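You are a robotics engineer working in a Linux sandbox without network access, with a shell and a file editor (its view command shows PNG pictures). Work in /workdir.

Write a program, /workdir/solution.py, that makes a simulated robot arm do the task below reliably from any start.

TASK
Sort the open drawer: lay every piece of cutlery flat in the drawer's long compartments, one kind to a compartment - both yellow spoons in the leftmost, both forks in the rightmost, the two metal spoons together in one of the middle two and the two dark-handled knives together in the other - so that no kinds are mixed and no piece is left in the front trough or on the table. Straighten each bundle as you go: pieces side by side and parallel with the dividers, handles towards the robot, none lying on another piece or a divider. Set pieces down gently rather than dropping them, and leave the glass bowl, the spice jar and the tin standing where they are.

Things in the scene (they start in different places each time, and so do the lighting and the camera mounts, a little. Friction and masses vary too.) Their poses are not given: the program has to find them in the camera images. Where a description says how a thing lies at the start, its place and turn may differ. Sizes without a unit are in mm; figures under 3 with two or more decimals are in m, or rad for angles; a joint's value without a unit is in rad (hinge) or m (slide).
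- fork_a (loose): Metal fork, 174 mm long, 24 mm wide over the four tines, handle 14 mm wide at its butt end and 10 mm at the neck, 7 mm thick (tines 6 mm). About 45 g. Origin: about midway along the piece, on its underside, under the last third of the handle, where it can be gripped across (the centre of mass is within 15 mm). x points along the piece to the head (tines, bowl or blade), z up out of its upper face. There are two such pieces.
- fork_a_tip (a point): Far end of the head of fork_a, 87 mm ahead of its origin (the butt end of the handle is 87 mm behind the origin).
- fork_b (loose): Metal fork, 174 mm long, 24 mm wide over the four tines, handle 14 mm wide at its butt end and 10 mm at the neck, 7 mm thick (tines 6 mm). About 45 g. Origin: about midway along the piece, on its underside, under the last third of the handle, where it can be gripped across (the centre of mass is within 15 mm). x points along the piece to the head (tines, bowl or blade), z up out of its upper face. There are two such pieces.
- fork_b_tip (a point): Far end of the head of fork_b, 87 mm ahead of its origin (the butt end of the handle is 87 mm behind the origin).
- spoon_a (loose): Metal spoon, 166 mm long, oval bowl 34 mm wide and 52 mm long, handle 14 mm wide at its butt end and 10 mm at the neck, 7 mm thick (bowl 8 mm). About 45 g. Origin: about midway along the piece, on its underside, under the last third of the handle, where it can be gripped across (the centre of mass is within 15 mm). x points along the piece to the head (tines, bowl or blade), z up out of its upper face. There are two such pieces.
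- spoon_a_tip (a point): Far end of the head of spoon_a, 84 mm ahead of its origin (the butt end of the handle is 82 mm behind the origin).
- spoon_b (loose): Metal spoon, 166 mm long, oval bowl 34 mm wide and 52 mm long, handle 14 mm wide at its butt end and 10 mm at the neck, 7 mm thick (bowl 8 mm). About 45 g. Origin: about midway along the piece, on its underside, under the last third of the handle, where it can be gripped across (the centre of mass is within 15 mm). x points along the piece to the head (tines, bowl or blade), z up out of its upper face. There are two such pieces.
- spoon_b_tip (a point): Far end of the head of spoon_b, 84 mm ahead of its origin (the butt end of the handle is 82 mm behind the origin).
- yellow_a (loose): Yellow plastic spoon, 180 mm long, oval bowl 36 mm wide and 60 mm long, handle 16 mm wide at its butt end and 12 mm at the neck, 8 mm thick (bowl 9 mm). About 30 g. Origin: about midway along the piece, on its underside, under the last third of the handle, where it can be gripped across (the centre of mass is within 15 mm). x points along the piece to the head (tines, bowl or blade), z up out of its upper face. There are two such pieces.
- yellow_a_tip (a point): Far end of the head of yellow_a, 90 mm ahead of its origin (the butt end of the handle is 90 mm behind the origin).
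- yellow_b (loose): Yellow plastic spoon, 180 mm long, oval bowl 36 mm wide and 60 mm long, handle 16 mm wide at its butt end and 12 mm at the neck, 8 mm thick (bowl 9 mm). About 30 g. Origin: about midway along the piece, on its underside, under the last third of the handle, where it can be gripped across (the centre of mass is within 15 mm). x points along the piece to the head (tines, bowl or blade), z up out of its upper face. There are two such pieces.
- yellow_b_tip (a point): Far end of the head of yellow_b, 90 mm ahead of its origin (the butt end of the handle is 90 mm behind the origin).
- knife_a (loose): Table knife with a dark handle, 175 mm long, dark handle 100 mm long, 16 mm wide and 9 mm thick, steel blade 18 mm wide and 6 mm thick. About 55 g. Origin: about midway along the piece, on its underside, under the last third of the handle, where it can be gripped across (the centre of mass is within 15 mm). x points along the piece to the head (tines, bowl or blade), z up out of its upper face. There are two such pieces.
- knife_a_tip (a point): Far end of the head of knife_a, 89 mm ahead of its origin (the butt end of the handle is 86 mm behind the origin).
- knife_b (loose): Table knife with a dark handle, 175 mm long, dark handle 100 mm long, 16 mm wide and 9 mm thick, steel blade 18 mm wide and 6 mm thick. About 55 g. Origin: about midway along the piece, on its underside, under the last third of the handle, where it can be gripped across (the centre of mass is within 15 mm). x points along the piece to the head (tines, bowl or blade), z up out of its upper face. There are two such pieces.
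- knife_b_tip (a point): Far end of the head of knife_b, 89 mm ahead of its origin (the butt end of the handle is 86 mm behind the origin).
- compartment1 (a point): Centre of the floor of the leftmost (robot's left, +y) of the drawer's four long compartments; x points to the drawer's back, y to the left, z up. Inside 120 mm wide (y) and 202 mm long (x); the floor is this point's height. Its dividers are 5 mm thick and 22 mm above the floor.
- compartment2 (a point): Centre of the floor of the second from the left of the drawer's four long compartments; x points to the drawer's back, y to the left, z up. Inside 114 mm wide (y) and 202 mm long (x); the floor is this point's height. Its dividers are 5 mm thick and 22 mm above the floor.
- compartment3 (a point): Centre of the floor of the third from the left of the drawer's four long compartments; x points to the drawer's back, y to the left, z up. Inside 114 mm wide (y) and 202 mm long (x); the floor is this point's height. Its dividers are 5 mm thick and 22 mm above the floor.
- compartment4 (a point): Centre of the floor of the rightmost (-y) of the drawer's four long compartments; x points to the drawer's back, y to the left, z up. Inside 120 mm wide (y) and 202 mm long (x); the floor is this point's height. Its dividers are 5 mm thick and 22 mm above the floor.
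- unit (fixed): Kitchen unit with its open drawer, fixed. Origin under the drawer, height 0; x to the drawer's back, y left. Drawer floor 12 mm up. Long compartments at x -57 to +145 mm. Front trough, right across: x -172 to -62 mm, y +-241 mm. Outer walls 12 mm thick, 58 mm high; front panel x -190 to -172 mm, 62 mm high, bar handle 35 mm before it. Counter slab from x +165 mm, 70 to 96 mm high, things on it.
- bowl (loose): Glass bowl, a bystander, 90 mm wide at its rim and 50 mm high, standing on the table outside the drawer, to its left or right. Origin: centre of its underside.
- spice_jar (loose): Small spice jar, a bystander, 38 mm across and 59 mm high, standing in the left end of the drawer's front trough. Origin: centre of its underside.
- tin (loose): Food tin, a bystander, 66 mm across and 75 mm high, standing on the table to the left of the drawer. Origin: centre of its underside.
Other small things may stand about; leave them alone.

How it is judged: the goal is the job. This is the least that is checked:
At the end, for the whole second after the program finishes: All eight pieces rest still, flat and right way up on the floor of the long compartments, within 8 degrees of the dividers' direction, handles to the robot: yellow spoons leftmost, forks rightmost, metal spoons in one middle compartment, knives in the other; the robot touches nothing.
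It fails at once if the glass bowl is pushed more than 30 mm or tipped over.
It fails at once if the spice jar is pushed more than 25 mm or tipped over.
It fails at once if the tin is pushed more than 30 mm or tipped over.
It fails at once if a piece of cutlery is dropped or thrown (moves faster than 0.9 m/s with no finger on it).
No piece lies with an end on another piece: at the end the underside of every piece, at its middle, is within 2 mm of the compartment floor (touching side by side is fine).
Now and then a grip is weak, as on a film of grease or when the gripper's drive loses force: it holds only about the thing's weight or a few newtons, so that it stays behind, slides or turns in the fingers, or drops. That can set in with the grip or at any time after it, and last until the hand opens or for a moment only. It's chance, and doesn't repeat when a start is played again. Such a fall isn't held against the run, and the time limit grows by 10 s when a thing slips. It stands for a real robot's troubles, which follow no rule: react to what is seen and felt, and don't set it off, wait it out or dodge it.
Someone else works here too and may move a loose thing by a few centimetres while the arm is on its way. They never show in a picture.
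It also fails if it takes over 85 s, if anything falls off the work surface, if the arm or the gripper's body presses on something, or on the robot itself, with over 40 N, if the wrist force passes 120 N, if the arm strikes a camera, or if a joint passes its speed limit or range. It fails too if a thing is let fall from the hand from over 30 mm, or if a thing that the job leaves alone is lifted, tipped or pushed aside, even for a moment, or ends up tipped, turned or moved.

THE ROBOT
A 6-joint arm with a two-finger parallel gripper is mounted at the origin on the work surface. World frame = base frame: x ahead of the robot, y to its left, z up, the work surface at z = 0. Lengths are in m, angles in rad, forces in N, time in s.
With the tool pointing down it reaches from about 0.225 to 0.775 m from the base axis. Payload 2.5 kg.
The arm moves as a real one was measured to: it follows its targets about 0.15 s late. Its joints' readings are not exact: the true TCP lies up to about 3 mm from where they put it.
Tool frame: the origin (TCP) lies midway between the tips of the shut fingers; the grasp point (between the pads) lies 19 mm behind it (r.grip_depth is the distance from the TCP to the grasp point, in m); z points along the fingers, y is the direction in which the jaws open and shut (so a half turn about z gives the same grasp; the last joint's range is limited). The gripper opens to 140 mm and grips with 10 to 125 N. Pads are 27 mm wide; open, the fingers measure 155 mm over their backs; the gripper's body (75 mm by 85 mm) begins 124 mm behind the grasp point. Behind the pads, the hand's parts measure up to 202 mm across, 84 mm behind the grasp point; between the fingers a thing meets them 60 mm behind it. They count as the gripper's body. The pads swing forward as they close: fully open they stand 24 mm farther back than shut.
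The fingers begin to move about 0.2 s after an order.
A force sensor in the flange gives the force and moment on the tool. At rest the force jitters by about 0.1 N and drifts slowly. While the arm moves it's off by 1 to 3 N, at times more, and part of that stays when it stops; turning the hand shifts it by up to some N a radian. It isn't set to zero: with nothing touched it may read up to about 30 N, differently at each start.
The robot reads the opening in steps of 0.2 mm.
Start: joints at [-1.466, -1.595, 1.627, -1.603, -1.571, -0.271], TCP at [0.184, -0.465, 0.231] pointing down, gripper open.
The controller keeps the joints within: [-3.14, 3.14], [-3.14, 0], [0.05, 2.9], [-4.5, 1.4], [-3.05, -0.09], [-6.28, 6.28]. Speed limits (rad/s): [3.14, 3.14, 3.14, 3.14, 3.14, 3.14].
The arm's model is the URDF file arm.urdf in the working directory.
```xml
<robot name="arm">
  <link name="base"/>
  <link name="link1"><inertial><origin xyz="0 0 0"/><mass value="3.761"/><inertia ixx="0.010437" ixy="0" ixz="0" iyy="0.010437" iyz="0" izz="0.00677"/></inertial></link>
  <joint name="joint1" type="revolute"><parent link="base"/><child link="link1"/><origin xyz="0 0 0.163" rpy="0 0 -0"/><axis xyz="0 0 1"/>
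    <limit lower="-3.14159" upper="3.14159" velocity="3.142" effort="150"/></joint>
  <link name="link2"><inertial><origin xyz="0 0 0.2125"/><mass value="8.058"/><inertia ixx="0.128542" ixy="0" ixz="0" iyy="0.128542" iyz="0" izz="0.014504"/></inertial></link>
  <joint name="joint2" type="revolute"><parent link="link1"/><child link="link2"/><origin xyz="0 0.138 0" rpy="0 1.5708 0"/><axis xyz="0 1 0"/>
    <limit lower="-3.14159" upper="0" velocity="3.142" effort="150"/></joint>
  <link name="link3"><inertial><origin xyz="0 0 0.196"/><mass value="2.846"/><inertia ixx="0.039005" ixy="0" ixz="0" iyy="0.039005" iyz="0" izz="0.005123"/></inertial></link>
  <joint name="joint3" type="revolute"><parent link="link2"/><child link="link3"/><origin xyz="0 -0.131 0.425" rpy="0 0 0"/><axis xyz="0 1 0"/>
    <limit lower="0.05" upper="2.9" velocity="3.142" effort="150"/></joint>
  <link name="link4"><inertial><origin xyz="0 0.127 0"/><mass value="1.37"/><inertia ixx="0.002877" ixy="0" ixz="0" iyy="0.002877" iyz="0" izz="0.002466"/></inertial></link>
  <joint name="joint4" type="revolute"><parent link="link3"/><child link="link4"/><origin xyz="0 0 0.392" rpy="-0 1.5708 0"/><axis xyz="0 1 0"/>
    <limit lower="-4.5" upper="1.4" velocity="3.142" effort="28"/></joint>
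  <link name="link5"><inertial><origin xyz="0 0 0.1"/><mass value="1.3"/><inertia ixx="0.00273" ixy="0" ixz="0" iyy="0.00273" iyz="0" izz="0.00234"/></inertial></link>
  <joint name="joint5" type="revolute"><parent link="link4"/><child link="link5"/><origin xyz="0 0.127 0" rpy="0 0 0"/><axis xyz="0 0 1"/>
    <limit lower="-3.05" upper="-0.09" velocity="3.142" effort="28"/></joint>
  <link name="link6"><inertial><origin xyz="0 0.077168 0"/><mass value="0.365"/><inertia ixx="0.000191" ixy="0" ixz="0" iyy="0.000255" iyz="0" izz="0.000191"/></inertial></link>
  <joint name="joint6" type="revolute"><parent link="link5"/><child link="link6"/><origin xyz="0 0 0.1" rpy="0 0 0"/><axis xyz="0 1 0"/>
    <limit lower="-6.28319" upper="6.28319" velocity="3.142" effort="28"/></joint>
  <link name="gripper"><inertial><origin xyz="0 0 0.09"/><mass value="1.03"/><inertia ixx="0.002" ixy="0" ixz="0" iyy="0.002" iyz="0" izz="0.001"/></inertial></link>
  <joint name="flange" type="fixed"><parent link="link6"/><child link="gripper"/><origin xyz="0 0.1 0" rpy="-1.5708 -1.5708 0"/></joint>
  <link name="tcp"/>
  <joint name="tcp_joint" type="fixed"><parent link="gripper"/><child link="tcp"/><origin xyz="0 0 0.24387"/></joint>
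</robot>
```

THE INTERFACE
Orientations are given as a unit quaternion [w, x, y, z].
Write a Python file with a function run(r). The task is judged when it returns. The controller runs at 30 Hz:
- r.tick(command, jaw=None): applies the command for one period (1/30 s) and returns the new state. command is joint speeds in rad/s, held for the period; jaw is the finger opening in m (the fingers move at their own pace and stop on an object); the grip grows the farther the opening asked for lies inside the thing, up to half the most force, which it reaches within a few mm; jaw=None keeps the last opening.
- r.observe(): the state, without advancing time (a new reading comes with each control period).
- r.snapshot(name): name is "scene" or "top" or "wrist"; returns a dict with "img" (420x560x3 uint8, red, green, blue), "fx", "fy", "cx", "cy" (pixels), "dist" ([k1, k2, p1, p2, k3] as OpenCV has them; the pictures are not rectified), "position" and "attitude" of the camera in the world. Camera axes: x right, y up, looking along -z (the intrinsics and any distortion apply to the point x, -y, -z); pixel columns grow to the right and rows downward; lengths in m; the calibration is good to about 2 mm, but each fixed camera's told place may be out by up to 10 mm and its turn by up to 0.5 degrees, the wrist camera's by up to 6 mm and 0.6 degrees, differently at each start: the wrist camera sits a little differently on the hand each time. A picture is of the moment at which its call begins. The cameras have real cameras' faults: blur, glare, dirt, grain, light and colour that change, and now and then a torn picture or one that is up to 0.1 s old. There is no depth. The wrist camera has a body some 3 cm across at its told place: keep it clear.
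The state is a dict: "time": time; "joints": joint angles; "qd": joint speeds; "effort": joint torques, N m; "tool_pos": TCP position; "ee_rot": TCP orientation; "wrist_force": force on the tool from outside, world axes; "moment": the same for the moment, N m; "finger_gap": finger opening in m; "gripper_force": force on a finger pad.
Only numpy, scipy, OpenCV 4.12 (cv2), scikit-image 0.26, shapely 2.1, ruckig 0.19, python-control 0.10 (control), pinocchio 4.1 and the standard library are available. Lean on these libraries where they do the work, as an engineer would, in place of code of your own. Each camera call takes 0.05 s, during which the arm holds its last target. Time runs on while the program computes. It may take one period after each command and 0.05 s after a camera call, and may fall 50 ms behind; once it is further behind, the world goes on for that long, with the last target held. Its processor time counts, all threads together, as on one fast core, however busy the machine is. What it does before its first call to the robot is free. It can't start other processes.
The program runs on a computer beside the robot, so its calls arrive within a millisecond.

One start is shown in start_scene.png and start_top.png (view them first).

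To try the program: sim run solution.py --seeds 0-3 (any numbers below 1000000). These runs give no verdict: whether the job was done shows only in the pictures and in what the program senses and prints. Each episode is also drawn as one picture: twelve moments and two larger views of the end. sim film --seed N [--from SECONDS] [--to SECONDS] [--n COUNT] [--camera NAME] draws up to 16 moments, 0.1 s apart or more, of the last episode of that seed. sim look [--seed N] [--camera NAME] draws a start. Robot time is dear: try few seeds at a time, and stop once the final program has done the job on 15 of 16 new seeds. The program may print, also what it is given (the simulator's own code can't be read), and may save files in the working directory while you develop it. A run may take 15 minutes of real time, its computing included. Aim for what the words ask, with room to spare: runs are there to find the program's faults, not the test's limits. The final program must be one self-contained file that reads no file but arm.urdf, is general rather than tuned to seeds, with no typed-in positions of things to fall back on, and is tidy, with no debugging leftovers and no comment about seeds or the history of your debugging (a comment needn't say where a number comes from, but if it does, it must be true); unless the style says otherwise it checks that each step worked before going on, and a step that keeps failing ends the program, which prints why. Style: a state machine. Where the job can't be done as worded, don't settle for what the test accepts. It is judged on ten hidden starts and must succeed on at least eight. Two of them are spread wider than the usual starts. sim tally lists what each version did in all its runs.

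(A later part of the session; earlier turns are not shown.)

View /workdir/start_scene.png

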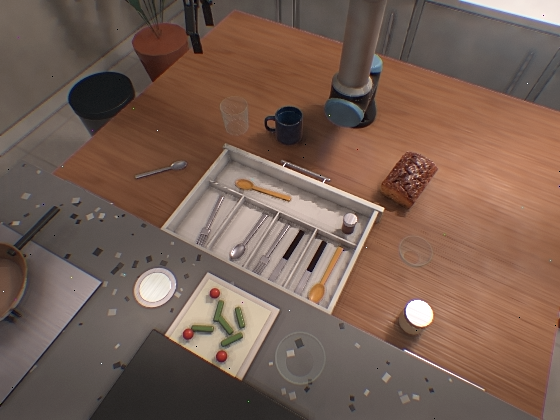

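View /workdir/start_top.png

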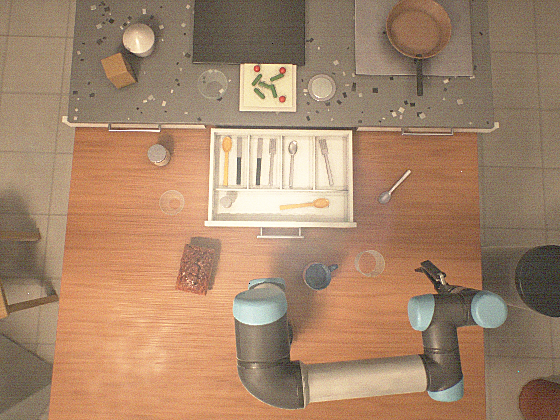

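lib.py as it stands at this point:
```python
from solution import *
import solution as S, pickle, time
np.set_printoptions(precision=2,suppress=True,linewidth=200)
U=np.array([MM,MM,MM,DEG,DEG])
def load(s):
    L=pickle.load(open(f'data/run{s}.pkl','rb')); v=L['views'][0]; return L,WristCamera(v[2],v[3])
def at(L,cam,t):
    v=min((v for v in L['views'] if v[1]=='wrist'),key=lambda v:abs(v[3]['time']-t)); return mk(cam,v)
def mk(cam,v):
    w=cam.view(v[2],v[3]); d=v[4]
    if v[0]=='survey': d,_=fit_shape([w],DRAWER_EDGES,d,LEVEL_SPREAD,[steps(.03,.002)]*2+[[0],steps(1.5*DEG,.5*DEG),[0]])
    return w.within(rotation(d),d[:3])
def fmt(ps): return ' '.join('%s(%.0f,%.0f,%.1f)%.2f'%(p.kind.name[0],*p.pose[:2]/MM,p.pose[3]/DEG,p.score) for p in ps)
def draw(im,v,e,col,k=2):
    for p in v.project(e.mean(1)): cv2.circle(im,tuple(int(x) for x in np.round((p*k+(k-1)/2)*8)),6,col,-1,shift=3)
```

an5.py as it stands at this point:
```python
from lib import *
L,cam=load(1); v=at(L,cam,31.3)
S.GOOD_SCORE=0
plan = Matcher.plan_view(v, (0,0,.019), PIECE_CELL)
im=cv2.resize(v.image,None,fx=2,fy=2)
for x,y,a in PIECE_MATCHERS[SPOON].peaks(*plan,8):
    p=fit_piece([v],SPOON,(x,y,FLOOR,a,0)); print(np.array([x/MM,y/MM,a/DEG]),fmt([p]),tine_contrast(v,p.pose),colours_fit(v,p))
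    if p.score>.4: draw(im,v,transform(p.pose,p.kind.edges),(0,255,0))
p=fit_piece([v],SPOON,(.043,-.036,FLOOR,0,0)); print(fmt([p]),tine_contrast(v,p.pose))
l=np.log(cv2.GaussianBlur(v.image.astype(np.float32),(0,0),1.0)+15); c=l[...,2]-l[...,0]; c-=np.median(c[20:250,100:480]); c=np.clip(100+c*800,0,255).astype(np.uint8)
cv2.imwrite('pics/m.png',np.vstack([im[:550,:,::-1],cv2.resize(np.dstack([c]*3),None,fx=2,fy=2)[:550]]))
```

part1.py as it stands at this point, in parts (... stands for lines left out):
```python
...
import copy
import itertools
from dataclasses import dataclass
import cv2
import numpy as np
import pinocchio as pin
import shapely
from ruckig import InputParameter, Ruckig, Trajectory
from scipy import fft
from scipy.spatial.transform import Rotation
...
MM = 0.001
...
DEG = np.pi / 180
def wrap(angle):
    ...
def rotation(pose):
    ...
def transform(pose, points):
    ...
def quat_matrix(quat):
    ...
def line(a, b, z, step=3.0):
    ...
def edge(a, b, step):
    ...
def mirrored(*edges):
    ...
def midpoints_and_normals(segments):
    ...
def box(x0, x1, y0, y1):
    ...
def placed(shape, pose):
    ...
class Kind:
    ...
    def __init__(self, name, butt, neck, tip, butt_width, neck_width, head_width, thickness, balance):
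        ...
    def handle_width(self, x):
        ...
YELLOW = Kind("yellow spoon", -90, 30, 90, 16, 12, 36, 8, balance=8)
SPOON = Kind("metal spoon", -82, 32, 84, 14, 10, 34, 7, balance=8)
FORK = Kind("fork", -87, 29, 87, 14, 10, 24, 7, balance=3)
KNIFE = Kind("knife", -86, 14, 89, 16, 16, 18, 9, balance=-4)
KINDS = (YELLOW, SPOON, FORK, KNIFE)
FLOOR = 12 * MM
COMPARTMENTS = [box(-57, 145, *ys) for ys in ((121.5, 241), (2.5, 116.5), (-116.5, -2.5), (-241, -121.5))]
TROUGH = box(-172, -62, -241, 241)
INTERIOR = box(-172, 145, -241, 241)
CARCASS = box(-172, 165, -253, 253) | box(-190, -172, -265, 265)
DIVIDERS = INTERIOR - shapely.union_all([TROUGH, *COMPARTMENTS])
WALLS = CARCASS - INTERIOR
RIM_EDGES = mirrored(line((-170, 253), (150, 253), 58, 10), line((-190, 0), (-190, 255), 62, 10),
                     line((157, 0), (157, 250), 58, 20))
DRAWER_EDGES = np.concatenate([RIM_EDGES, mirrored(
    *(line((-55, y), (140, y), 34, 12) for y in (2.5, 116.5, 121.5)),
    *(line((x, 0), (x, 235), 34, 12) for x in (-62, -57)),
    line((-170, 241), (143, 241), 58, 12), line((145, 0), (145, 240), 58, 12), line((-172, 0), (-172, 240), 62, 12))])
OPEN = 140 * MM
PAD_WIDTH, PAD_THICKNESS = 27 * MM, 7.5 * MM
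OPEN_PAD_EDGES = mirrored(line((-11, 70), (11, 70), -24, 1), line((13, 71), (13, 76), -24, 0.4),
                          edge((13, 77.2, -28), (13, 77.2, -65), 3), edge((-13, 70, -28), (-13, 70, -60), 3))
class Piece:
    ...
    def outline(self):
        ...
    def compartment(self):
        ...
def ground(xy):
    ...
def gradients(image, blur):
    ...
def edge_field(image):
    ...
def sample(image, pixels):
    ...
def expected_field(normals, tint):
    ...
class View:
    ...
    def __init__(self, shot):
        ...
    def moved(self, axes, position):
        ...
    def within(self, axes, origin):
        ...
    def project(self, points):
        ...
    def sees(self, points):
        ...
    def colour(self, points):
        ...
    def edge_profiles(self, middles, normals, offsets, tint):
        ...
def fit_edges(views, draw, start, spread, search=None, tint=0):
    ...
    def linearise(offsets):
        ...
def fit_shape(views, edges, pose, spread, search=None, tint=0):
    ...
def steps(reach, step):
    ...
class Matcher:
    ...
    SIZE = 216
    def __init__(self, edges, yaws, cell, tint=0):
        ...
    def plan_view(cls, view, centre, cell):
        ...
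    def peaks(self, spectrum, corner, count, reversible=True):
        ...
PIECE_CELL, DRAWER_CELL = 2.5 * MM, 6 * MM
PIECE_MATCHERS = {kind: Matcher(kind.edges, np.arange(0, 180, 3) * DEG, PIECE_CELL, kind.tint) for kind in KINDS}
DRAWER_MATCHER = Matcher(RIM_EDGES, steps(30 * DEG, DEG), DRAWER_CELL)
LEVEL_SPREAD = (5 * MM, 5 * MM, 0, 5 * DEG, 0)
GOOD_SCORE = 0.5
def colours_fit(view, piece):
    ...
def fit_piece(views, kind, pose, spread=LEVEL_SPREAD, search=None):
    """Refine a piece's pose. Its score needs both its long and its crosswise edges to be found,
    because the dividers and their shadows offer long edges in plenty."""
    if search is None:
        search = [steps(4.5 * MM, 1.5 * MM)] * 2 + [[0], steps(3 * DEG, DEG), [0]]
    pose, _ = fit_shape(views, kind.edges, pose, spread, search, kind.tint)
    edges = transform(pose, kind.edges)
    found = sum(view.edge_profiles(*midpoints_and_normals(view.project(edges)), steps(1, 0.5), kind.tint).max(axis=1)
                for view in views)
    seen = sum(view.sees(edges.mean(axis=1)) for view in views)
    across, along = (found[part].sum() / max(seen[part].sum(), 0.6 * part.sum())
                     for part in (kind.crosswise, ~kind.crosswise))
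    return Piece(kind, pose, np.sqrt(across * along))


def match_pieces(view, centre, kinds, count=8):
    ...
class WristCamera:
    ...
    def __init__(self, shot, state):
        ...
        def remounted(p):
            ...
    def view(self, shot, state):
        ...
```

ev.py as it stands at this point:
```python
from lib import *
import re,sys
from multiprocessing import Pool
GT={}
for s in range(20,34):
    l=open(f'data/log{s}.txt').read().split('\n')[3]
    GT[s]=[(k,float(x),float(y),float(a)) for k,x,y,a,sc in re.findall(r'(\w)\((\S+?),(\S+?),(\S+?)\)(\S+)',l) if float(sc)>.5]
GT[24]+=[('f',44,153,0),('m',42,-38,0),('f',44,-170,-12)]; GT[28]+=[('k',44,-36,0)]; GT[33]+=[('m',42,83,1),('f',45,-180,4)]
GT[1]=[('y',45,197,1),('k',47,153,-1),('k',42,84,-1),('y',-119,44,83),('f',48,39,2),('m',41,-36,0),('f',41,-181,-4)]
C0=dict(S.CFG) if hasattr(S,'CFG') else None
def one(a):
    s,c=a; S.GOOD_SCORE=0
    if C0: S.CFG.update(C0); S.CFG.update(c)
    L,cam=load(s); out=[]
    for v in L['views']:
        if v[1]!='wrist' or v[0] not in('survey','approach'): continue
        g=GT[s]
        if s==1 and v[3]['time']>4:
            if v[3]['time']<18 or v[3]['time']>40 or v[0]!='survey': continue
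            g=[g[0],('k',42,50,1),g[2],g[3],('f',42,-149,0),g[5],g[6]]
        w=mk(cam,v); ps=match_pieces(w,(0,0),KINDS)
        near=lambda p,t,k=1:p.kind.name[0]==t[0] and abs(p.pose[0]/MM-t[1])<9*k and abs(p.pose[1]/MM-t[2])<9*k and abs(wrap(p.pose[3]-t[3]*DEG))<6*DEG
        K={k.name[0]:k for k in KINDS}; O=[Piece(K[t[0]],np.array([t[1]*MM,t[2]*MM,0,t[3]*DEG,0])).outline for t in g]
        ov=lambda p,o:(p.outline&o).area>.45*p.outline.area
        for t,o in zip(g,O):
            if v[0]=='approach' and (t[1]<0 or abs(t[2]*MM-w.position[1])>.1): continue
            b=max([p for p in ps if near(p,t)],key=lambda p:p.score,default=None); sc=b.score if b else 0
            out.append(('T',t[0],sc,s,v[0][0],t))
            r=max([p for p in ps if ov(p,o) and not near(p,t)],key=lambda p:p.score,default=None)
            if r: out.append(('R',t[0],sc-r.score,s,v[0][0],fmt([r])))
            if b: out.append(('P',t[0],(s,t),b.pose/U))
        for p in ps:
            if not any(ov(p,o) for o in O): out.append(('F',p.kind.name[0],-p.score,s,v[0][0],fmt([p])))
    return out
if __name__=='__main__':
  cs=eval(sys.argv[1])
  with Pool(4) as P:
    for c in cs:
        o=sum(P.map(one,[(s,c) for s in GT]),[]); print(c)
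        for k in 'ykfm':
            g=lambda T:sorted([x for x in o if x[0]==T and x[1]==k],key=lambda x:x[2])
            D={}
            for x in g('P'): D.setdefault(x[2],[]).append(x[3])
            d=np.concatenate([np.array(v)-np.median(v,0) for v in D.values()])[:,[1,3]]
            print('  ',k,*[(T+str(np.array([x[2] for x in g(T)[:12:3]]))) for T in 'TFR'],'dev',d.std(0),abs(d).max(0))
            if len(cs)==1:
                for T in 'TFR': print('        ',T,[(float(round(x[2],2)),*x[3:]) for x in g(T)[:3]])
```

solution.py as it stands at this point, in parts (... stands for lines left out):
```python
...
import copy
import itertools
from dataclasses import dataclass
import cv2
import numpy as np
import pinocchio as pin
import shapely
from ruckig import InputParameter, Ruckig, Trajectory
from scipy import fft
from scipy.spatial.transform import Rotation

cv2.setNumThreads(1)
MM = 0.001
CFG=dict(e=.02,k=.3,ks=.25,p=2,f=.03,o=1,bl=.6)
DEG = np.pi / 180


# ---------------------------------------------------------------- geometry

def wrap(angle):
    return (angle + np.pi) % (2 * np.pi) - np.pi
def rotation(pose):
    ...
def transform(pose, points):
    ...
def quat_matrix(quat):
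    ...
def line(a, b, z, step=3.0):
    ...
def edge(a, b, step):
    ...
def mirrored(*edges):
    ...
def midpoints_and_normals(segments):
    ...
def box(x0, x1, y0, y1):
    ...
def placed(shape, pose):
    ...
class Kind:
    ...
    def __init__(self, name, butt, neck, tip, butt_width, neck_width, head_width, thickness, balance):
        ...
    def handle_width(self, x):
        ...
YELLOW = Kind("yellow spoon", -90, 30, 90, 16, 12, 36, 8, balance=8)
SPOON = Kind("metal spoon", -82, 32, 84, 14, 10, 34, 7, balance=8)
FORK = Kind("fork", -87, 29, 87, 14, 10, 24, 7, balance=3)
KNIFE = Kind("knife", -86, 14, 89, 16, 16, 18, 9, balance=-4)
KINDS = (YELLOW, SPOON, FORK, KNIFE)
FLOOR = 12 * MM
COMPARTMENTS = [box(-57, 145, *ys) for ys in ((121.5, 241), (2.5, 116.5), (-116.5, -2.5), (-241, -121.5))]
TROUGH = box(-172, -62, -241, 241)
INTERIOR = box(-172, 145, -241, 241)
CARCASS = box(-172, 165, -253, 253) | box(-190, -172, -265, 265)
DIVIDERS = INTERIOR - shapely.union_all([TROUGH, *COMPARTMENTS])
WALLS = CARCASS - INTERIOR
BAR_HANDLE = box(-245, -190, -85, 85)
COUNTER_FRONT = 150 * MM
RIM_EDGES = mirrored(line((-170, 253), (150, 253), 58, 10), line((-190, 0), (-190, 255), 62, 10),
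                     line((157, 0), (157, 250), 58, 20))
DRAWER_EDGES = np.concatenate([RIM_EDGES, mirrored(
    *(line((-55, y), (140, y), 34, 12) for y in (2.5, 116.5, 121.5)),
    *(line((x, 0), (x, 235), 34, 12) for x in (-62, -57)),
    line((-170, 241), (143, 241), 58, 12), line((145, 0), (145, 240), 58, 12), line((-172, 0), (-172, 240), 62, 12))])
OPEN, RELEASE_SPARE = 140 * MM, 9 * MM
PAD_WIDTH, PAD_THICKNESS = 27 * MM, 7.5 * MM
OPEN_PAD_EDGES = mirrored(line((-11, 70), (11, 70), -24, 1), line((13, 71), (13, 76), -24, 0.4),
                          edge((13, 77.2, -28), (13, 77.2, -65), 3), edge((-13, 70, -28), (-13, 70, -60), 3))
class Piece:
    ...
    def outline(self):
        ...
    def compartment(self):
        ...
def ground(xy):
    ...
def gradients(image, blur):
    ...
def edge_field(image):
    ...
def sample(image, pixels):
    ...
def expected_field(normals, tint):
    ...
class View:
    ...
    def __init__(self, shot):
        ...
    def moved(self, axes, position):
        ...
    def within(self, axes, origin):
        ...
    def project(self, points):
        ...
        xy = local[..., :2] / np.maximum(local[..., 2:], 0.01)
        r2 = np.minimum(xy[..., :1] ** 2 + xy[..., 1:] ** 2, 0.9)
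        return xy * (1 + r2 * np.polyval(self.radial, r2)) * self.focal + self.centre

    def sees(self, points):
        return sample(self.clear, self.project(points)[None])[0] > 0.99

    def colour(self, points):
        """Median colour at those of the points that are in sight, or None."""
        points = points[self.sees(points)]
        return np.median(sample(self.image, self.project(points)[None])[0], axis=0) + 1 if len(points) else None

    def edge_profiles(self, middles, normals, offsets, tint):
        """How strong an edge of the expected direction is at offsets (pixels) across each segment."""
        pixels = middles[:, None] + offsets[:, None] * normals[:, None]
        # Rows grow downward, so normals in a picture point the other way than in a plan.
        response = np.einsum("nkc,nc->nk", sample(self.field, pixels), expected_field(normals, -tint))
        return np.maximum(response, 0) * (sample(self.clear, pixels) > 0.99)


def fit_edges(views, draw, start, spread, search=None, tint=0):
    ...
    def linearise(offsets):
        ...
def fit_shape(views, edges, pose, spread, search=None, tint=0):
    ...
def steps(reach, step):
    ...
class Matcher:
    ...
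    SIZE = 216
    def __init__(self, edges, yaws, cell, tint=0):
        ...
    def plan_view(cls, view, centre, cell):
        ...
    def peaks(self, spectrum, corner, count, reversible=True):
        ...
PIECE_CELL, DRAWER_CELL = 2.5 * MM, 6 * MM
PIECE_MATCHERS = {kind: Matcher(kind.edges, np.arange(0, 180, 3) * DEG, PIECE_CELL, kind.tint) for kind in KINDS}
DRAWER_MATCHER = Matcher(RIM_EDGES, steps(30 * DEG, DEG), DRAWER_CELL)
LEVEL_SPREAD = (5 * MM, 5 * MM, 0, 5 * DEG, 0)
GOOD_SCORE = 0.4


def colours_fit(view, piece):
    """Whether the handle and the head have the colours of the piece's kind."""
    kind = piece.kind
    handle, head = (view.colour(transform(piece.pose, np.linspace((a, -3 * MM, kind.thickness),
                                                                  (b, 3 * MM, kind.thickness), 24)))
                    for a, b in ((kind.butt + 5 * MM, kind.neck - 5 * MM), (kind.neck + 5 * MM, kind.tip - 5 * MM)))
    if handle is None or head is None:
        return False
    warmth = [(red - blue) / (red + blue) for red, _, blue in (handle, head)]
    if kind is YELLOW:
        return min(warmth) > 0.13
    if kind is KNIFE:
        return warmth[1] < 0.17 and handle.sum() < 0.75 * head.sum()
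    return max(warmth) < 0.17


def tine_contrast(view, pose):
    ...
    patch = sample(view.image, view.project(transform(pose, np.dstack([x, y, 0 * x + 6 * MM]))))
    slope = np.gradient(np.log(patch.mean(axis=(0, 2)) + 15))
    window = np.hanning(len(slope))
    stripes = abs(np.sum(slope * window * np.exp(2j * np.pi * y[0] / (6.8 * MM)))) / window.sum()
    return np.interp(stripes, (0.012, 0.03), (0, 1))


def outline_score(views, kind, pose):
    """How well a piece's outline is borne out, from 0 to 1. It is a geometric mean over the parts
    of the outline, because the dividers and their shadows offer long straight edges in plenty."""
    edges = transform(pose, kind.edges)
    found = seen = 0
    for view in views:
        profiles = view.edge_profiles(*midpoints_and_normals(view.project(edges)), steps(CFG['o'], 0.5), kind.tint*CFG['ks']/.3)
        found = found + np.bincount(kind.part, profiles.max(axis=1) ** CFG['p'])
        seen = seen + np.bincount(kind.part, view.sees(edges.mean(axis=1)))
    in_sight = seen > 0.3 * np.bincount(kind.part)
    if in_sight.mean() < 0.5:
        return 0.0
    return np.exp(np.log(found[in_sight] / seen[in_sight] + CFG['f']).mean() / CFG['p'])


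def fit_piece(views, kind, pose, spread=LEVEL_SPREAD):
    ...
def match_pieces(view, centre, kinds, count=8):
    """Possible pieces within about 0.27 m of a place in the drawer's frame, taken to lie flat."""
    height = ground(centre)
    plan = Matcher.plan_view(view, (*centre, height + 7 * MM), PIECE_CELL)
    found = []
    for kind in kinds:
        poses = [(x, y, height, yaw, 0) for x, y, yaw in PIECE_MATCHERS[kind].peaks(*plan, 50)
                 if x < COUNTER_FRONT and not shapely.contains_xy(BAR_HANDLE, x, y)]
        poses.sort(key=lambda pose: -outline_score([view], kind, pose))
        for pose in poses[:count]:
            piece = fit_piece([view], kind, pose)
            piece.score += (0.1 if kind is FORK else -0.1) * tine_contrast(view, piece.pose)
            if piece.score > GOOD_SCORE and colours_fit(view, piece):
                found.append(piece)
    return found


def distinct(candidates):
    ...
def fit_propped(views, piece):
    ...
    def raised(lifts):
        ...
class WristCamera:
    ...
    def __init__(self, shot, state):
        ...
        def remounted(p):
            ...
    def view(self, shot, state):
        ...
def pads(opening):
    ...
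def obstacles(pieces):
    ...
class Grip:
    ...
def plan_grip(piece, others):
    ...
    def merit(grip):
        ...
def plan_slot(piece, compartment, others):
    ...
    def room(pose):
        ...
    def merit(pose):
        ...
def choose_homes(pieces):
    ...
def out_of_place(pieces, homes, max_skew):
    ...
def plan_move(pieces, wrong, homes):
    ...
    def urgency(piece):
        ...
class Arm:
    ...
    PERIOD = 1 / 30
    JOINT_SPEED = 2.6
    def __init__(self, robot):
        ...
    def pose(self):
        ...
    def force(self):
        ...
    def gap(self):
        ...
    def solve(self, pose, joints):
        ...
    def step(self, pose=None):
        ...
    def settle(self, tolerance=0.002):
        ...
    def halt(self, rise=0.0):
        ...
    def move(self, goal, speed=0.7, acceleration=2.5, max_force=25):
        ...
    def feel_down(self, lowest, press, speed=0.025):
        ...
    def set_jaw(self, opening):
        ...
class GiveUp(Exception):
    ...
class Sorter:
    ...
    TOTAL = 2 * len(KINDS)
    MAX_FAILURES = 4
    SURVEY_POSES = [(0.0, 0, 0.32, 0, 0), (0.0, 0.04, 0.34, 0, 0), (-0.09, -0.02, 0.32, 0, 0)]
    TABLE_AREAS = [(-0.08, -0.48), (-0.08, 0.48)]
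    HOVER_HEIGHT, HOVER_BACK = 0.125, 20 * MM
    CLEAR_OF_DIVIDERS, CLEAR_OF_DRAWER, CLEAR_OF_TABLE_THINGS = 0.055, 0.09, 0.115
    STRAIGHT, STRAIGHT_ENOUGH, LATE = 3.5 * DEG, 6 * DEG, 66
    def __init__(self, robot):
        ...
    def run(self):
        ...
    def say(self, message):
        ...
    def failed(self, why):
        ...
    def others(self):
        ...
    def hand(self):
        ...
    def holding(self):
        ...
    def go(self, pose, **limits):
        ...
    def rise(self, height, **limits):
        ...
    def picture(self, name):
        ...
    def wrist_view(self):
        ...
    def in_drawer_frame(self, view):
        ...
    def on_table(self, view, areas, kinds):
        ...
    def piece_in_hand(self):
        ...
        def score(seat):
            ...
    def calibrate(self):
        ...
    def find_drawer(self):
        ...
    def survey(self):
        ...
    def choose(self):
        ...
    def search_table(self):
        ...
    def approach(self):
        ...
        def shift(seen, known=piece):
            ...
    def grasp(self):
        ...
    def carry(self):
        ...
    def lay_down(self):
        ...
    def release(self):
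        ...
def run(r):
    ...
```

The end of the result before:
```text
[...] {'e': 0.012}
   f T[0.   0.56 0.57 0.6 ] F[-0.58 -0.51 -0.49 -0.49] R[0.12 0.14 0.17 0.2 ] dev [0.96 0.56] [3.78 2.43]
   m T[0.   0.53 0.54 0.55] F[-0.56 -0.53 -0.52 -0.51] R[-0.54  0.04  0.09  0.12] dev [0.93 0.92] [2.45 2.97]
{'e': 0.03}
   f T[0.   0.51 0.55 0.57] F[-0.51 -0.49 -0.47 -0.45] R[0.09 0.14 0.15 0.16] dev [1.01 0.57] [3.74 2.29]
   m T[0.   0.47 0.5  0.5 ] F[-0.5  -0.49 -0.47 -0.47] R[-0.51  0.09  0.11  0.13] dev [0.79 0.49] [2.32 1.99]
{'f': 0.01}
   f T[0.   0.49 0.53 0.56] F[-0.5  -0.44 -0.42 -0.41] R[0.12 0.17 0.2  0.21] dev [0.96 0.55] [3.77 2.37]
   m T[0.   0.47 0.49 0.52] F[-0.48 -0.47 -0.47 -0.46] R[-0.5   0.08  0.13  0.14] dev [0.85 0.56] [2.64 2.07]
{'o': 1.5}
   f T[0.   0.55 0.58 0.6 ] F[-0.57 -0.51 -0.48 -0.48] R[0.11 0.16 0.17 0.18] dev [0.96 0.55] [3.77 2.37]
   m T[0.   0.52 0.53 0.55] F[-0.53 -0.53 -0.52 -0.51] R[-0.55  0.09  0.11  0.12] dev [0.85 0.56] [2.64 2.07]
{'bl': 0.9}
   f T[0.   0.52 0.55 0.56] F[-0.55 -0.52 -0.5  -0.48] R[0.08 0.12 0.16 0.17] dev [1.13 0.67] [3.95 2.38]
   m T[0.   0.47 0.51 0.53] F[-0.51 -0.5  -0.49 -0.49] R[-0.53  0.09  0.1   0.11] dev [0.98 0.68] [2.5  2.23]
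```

```bash
cd /workdir; cat > an5.py <<'E'
from lib import *
L,cam=load(1); S.GOOD_SCORE=0
for V in L['views']:
  if V[0]=='survey' and 18<V[3]['time']<33:
    v=mk(cam,V); plan = Matcher.plan_view(v, (0,0,.019), PIECE_CELL); print(V[3]['time'],v.position)
    for K,y0 in((YELLOW,.197),(SPOON,-.036)):
      for i,(x,y,a) in enumerate(PIECE_MATCHERS[K].peaks(*plan,50)):
        if abs(y-y0)<.006 and abs(x-.043)<.01:
            p=fit_piece([v],K,(x,y,FLOOR,a,0)); print(i,np.array([x/MM,y/MM,a/DEG]),outline_score([v],K,(x,y,FLOOR,a,0)),fmt([p]),colours_fit(v,p))
            pr=v.edge_profiles(*midpoints_and_normals(v.project(transform(p.pose,K.edges))), steps(1, 0.5), 0*K.tint).max(1); print('     ',np.bincount(K.part,pr)/np.bincount(K.part))
f=fft.irfft2(plan[0])
cv2.imwrite('pics/m.png',np.vstack([cv2.resize(np.clip(128+200*np.hstack(f[:2]),0,255).astype(np.uint8),(1600,800),interpolation=0),cv2.resize(np.clip(128+127*np.hstack([v.field[20:220,180:380,0],v.field[20:220,180:380,1]]),0,255).astype(np.uint8),(1600,800),interpolation=0)]))
E
python3 an5.py
```

View /workdir/pics/m.png

```text
18.9083 [0.08 0.   0.54]
0 [ 45.  197.5   0. ] 0.8140526925720882 y(44,198,0.7)0.82 True
      [0.79 0.89 0.52 0.66 0.81 0.85 0.84 0.8  0.6  0.86 0.8  0.81 0.79 0.43]
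4 [ 42.5 197.5 177. ] 0.44116672053046235 y(43,197,173.7)0.37 True
      [0.67 0.02 0.23 0.33 0.17 0.72 0.4  0.44 0.38 0.16 0.08 0.27 0.41 0.04]
0 [ 40.  -37.5   0. ] 0.5951814628957266 m(40,-37,-0.9)0.60 True
      [0.81 0.66 0.33 0.43 0.86 0.84 0.79 0.85 0.78 0.52 0.8  0.74 0.59 0.78]
1 [ 40. -35. 174.] 0.49541553485838696 m(40,-35,173.2)0.49 True
      [0.51 0.21 0.68 0.48 0.11 0.75 0.36 0.56 0.63 0.7  0.23 0.61 0.66 0.06]
19.8667 [0.08 0.04 0.56]
0 [ 45.  197.5   0. ] 0.8047690078370672 y(45,197,0.7)0.81 True
      [0.78 0.87 0.45 0.73 0.77 0.85 0.84 0.74 0.54 0.82 0.78 0.73 0.74 0.5 ]
3 [ 42.5 197.5 174. ] 0.39998492794177715 y(43,197,174.0)0.40 True
      [0.68 0.01 0.39 0.33 0.2  0.76 0.5  0.43 0.41 0.13 0.25 0.26 0.7  0.07]
0 [ 40.  -37.5   0. ] 0.591777419341322 m(40,-38,-0.7)0.60 True
      [0.8  0.75 0.27 0.74 0.82 0.85 0.83 0.8  0.7  0.42 0.67 0.71 0.57 0.78]
7 [ 40. -35. 174.] 0.4574691704870681 m(40,-36,173.4)0.45 True
      [0.59 0.14 0.23 0.56 0.23 0.65 0.38 0.54 0.6  0.37 0.33 0.72 0.73 0.07]
21.0 [-0.01 -0.01  0.54]
2 [ 42.5 197.5   0. ] 0.0 y(44,197,0.4)0.00 True
      [0.82 0.79 0.   0.   0.   0.   0.69 0.66 0.53 0.   0.   0.   0.   0.46]
9 [ 40.  -37.5   0. ] 0.0 m(41,-37,-1.0)0.00 True
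      [0.84 0.58 0.   0.   0.   0.   0.88 0.88 0.72 0.   0.   0.   0.04 0.72]
12 [ 40. -35. 174.] 0.49218090728256325 m(40,-36,173.6)0.48 True
      [0.42 0.   0.17 0.44 0.15 0.79 0.39 0.49 0.   0.37 0.33 0.59 0.73 0.1 ]
31.3583 [0.08 0.   0.54]
0 [ 45.  197.5   0. ] 0.8072812291780734 y(45,198,0.7)0.81 True
      [0.82 0.86 0.51 0.59 0.83 0.85 0.83 0.77 0.58 0.81 0.8  0.74 0.83 0.42]
3 [ 42.5 197.5 177. ] 0.4475416717705186 y(43,197,173.8)0.40 True
      [0.68 0.01 0.33 0.39 0.21 0.73 0.35 0.45 0.35 0.21 0.09 0.16 0.72 0.06]
0 [ 42.5 -37.5   0. ] 0.5842485401535513 m(42,-37,-0.6)0.59 True
      [0.82 0.57 0.16 0.75 0.83 0.84 0.79 0.86 0.78 0.39 0.73 0.78 0.53 0.78]
1 [ 42.5 -35.  174. ] 0.4827974165012069 m(42,-36,173.9)0.47 True
      [0.6  0.1  0.61 0.63 0.18 0.73 0.36 0.52 0.5  0.63 0.15 0.44 0.74 0.05]
```

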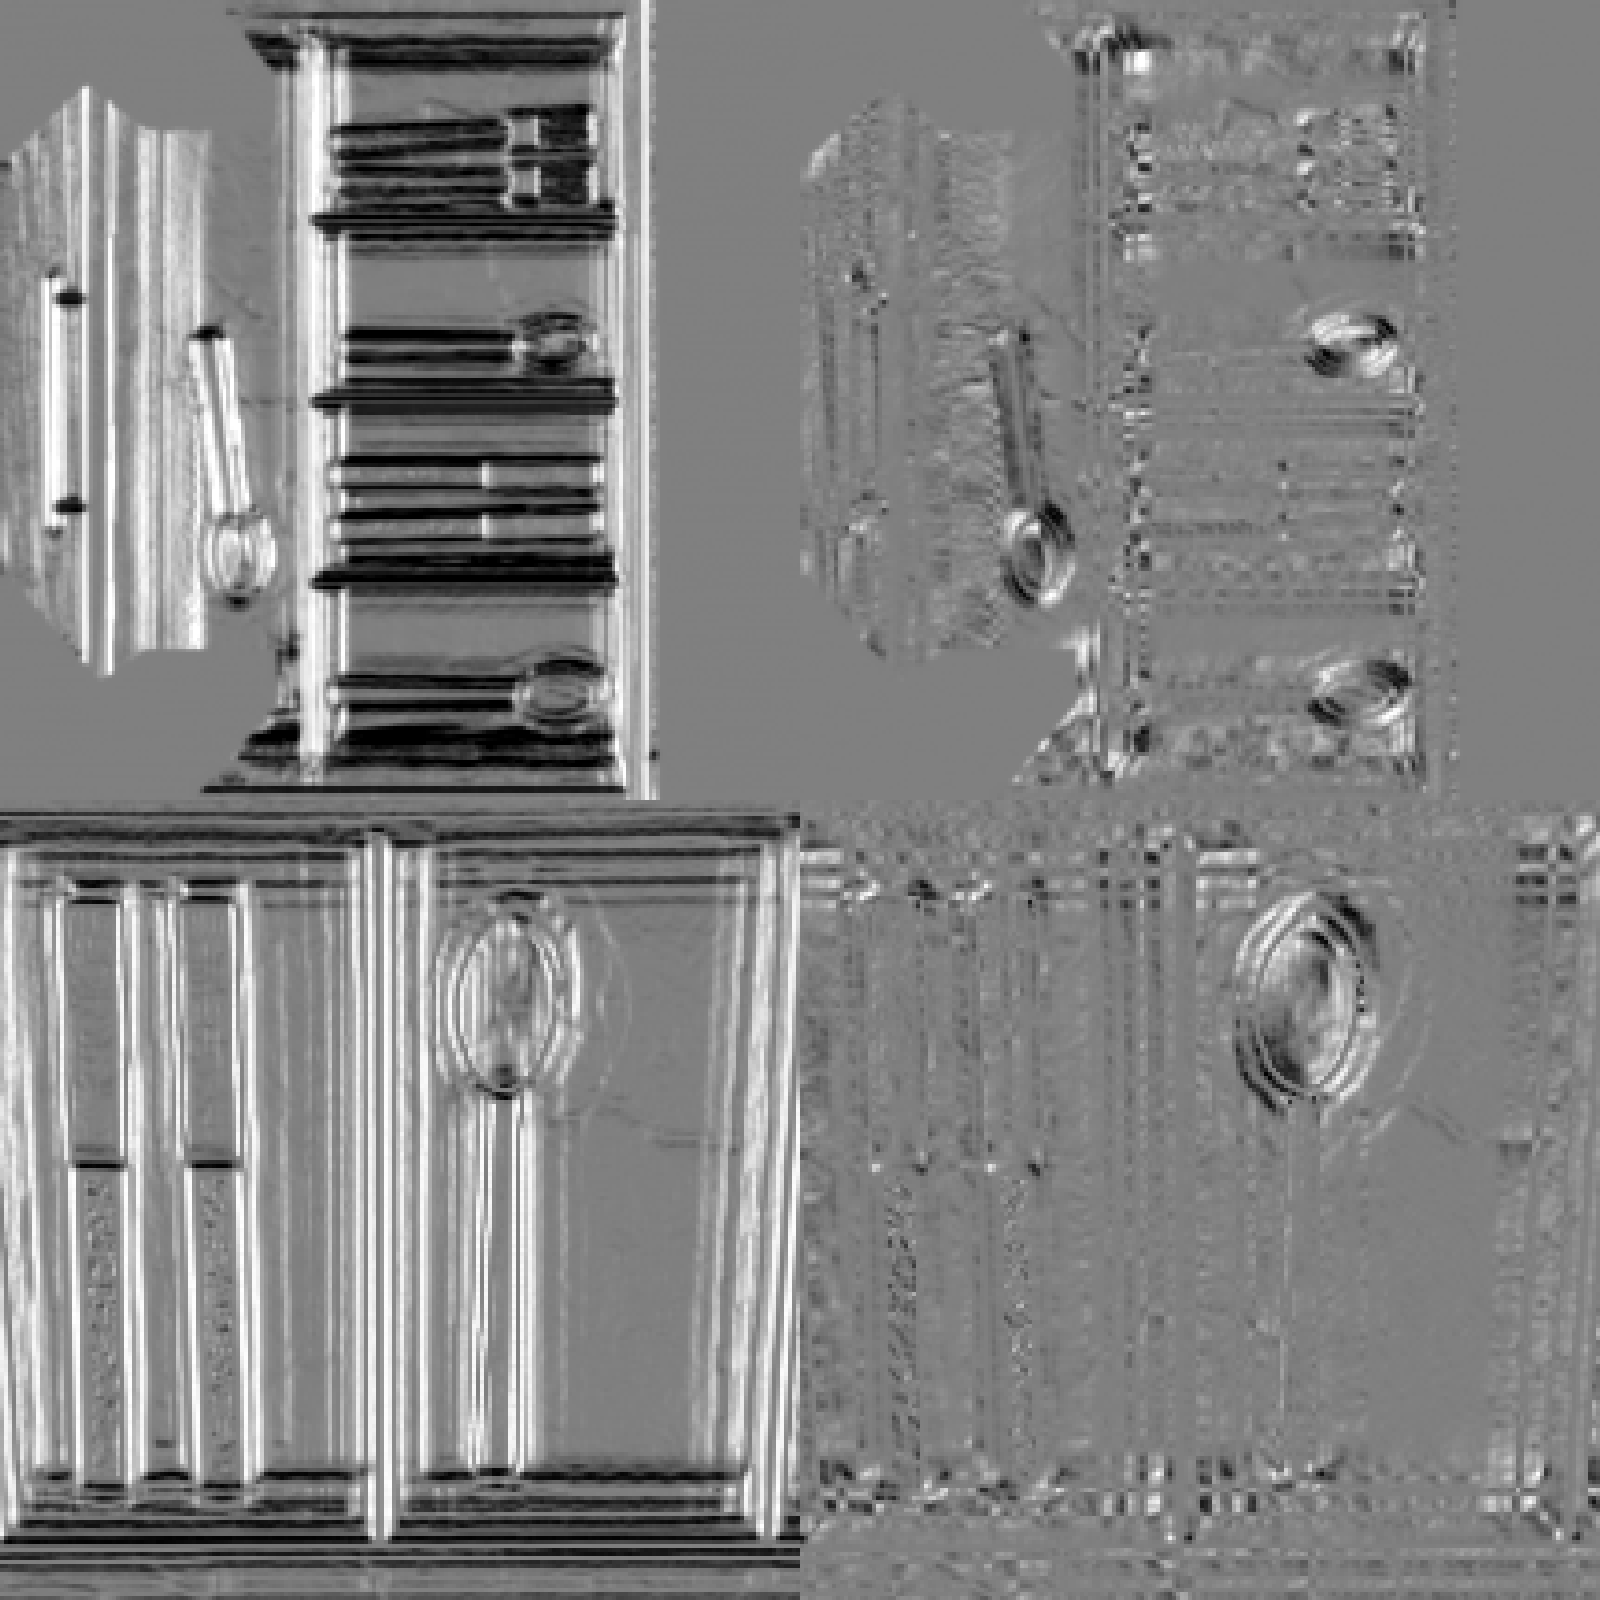

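```bash
cd /workdir; python3 - <<'E'
s=open('solution.py').read()
def rep(a,b):
    global s
    assert a in s,a
    s=s.replace(a,b)
a=s.index('def colours_fit'); b=s.index('def outline_score')
s=s[:a]+'''class Patch:
    """The picture of a supposed piece, straightened at 1 mm to the pixel, as log intensities."""
    X, Y = np.meshgrid(np.arange(-95, 96), np.arange(-22, 23), indexing="ij")

    def __init__(self, view, piece):
        self.kind = piece.kind
        points = np.dstack([self.X * MM, self.Y * MM, 0 * self.X + self.kind.thickness - MM])
        self.logs = np.log(sample(view.image, view.project(transform(piece.pose, points))) + np.float32(15))

    def area(self, x0, x1, half_width):
        return self.logs[95 + x0:96 + x1, 22 - half_width:23 + half_width]

    def colour(self, x0, x1):
        return np.median(self.area(x0, x1, 3), axis=(0, 1))

    def warmth(self, x0, x1):
        red, _, blue = self.colour(x0, x1)
        return red - blue

    def stripes(self, x0, x1):
        """Strength of lengthwise stripes at the pitch of a fork's tines."""
        slope = np.gradient(self.area(x0, x1, 12).mean(axis=(0, 2)))
        window = np.hanning(len(slope))
        return abs(np.sum(slope * window * np.exp(2j * np.pi * np.arange(len(slope)) / 6.8))) / window.sum()

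    def roundness(self):
        """How well the edges curve round a bowl, judged by the weaker two of its quarters."""
        middle, half_length = (self.kind.tip + self.kind.neck) / 2, (self.kind.tip - self.kind.neck) / 2
        u, v = (self.X * MM - middle) / half_length, self.Y * MM / (self.kind.head_width / 2)
        diagonal = edge_field(np.exp(self.logs) - 15)[..., 1] * np.sign(u * v)
        ring = abs(np.hypot(u, v) - 0.95) < 0.2
        quarters = [diagonal[ring & (a * u > 0.4) & (b * v > 0.15)].mean() for a in (1, -1) for b in (1, -1)]
        return np.mean(sorted(quarters)[:2])


'''+s[b:]
rep('''            piece.score += (0.1 if kind is FORK else -0.1) * tine_contrast(view, piece.pose)
            if piece.score > GOOD_SCORE and colours_fit(view, piece):''','''            if piece.score > GOOD_SCORE:''')
rep('''    if in_sight.mean() < 0.5:
        return 0.0
    return np.exp(np.log(found[in_sight] / seen[in_sight] + CFG['f']).mean() / CFG['p'])''','''    support = np.where(in_sight, found / np.maximum(seen, 1), 0.12)
    return np.exp(np.log(support + 0.02).mean() / 2)''')
rep("steps(CFG['o'], 0.5), kind.tint*CFG['ks']/.3)","steps(1, 0.5), kind.tint)"); rep("CFG['p']","2"); rep("CFG['e']","0.02"); rep("CFG['bl']","0.6"); rep("CFG=dict(e=.02,k=.3,ks=.25,p=2,f=.03,o=1,bl=.6)\n","")
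a=s.index('    def colour(self, points)'); b=s.index('    def edge_profiles'); s=s[:a]+s[b:]
open('solution.py','w').write(s)
s=open('ev.py').read()
rep("w=mk(cam,v); ps=","w=mk(cam,v)\n        if w.position[0]<.03: continue\n        ps=")
rep("        for p in ps:\n","""        for p in ps:
            q=Patch(w,p); tr=any(near(p,t) for t in g)
            if not(tr and v[0]=='approach' and (p.pose[0]<0 or abs(p.pose[1]-w.position[1])>.1)): out.append(('X',p.kind.name[0],tr,[p.score,q.roundness(),q.stripes(58,78),q.stripes(58,78)-q.stripes(34,46),q.warmth(-70,10),q.warmth(40,75),(q.colour(20,35)-q.colour(-7,8)).mean(),(q.colour(20,80)-q.colour(-80,8)).mean()],s,v[0][0],fmt([p])))
""")
rep("print(c)","print(c); pickle.dump(o,open('data/ev.pkl','wb'))")
open('ev.py','w').write(s)
E
OPENBLAS_NUM_THREADS=1 python3 ev.py "[{}]" | grep -v '^ *[FR] '; cat > an6.py <<'E'
import pickle,numpy as np
np.set_printoptions(precision=3,suppress=True,linewidth=200)
o=pickle.load(open('data/ev.pkl','rb'))
print('score round stripes dstripes wh whead step ratio')
for k in 'ykfm':
    T,F=(np.array([x[3] for x in o if x[0]=='X' and x[1]==k and x[2]==t]) for t in (1,0)); F=F[F[:,0]>.4]
    print(k,len(T),len(F)); print(np.percentile(T,[0,3,50,100],axis=0)); print(np.percentile(F,[50,90,98,100],axis=0))
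    j=dict(y=1,k=6,f=3,m=1)[k]; print([(round(float(x[3][j]),3),*x[4:]) for x in sorted([x for x in o if x[0]=='X' and x[1]==k and not x[2] and x[3][0]>.4],key=lambda x:-x[3][j])[:6]])
E
python3 an6.py
```

```text
{}
   y T[0.61 0.75 0.76 0.78] F[-0.51 -0.5  -0.48 -0.47] R[0.23 0.25 0.26 0.3 ] dev [0.16 0.17] [0.56 0.81]
         T [(0.61, 30, 's', ('y', -107.0, -127.0, -91.5)), (0.63, 30, 's', ('y', -107.0, -127.0, -91.5)), (0.71, 20, 's', ('y', -112.0, -115.0, 89.1))]
   k T[0.59 0.62 0.65 0.67] F[-0.58 -0.57 -0.56 -0.56] R[0.02 0.07 0.09 0.1 ] dev [0.85 0.27] [3.36 1.1 ]
         T [(0.59, 28, 's', ('k', 44, -36, 0)), (0.59, 28, 'a', ('k', 44, -36, 0)), (0.6, 28, 'a', ('k', 39.0, 154.0, -1.1))]
   f T[0.   0.41 0.44 0.47] F[-0.49 -0.47 -0.45 -0.44] R[-0.03 -0.    0.    0.01] dev [0.98 0.56] [3.77 2.37]
         T [(0.0, 24, 'a', ('f', 44, 153, 0)), (0.36, 24, 's', ('f', 44, 153, 0)), (0.41, 28, 'a', ('f', 39.0, 39.0, 1.9))]
   m T[0.   0.48 0.5  0.52] F[-0.46 -0.45 -0.44 -0.43] R[-0.04  0.04  0.07  0.08] dev [0.85 0.56] [2.64 2.07]
         T [(0.0, 28, 'a', ('m', 46.0, 79.0, 0.3)), (0.46, 24, 'a', ('m', 42, -38, 0)), (0.47, 24, 's', ('m', 42, -38, 0))]
score round stripes dstripes wh whead step ratio
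y 68 182
[[ 0.615 -0.003  0.    -0.006  0.304  0.095 -0.112 -0.274]
 [ 0.711  0.136  0.    -0.005  0.42   0.499 -0.071 -0.257]
 [ 0.816  0.255  0.001 -0.001  0.639  0.655 -0.028 -0.069]
 [ 0.86   0.306  0.007  0.005  0.85   0.857  0.036  0.137]]
[[ 0.442 -0.021  0.003 -0.001  0.172  0.44  -0.024 -0.025]
 [ 0.511  0.246  0.016  0.004  0.68   0.701  0.107  0.339]
 [ 0.542  0.273  0.023  0.009  0.799  0.791  0.738  0.756]
 [ 0.6    0.286  0.092  0.017  0.858  0.852  1.341  1.017]]
[(0.286, 23, 's', 'y(-130,-172,85.4)0.60'), (0.284, 1, 's', 'y(41,-39,-1.1)0.47'), (0.276, 25, 's', 'y(-137,63,-80.0)0.47'), (0.273, 1, 's', 'y(40,-40,-0.5)0.44'), (0.273, 23, 's', 'y(-132,-171,83.7)0.51'), (0.269, 1, 's', 'y(-108,165,-94.6)0.52')]
k 97 372
[[ 0.591 -0.082  0.    -0.002 -0.152 -0.057  0.278  0.08 ]
 [ 0.622 -0.056  0.    -0.002 -0.074 -0.051  0.418  0.405]
 [ 0.738 -0.018  0.006  0.001  0.049  0.008  1.077  1.025]
 [ 0.822  0.007  0.013  0.005  0.405  0.135  1.42   1.423]]
[[ 0.486 -0.02   0.009  0.     0.016  0.023 -0.002 -0.093]
 [ 0.56   0.002  0.033  0.008  0.143  0.144  0.576  1.278]
 [ 0.595  0.023  0.06   0.051  0.449  0.389  1.142  2.527]
 [ 0.684  0.079  0.169  0.158  0.742  0.747  1.321  2.89 ]]
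[(1.321, 23, 'a', 'k(-22,32,178.5)0.53'), (1.217, 23, 's', 'k(-29,-36,-178.5)0.44'), (1.21, 23, 's', 'k(-29,-36,-178.7)0.43'), (1.202, 25, 'a', 'k(-29,37,177.5)0.52'), (1.191, 25, 's', 'k(-28,-33,-180.4)0.58'), (1.185, 25, 's', 'k(-28,-33,-180.4)0.57')]
f 96 91
[[ 0.358 -0.078  0.028  0.024 -0.056 -0.049 -0.123 -0.439]
 [ 0.42  -0.074  0.036  0.035 -0.051 -0.038 -0.102 -0.324]
 [ 0.523 -0.028  0.069  0.067  0.007  0.016 -0.023 -0.097]
 [ 0.629  0.024  0.209  0.207  0.131  0.126  0.166  0.16 ]]
[[ 0.422 -0.032  0.003 -0.001  0.018  0.039  0.    -0.042]
 [ 0.453  0.079  0.022  0.004  0.112  0.137  0.936  0.888]
 [ 0.476  0.096  0.03   0.02   0.128  0.171  1.143  1.219]
 [ 0.494  0.155  0.059  0.025  0.203  0.234  1.231  1.41 ]]
[(0.025, 33, 'a', 'f(-9,153,177.0)0.44'), (0.02, 30, 'a', 'f(-13,28,-176.2)0.43'), (0.019, 30, 'a', 'f(120,36,-175.9)0.44'), (0.012, 29, 'a', 'f(-14,-188,177.2)0.43'), (0.011, 32, 'a', 'f(-25,43,177.0)0.47'), (0.009, 20, 'a', 'f(-25,39,178.0)0.46')]
m 48 105
[[ 0.462  0.085  0.    -0.009 -0.055 -0.053 -0.319 -0.347]
 [ 0.474  0.105  0.    -0.008 -0.049 -0.049 -0.191 -0.296]
 [ 0.585  0.19   0.001 -0.001  0.011  0.008 -0.026 -0.081]
 [ 0.692  0.334  0.005  0.003  0.124  0.127  0.034  0.056]]
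[[ 0.419 -0.022  0.006 -0.001  0.022  0.031  0.     0.015]
 [ 0.449  0.051  0.045  0.023  0.115  0.127  0.446  0.487]
 [ 0.462  0.157  0.096  0.085  0.162  0.172  1.019  1.228]
 [ 0.473  0.227  0.145  0.104  0.196  0.267  1.609  1.817]]
[(0.227, 30, 's', 'm(53,110,-23.2)0.45'), (0.174, 32, 's', 'm(49,101,-14.8)0.43'), (0.161, 32, 's', 'm(50,106,-19.2)0.40'), (0.115, 31, 'a', 'm(-61,131,-46.1)0.41'), (0.112, 29, 's', 'm(50,59,23.4)0.41'), (0.097, 1, 'a', 'm(42,-20,-16.1)0.47')]
```

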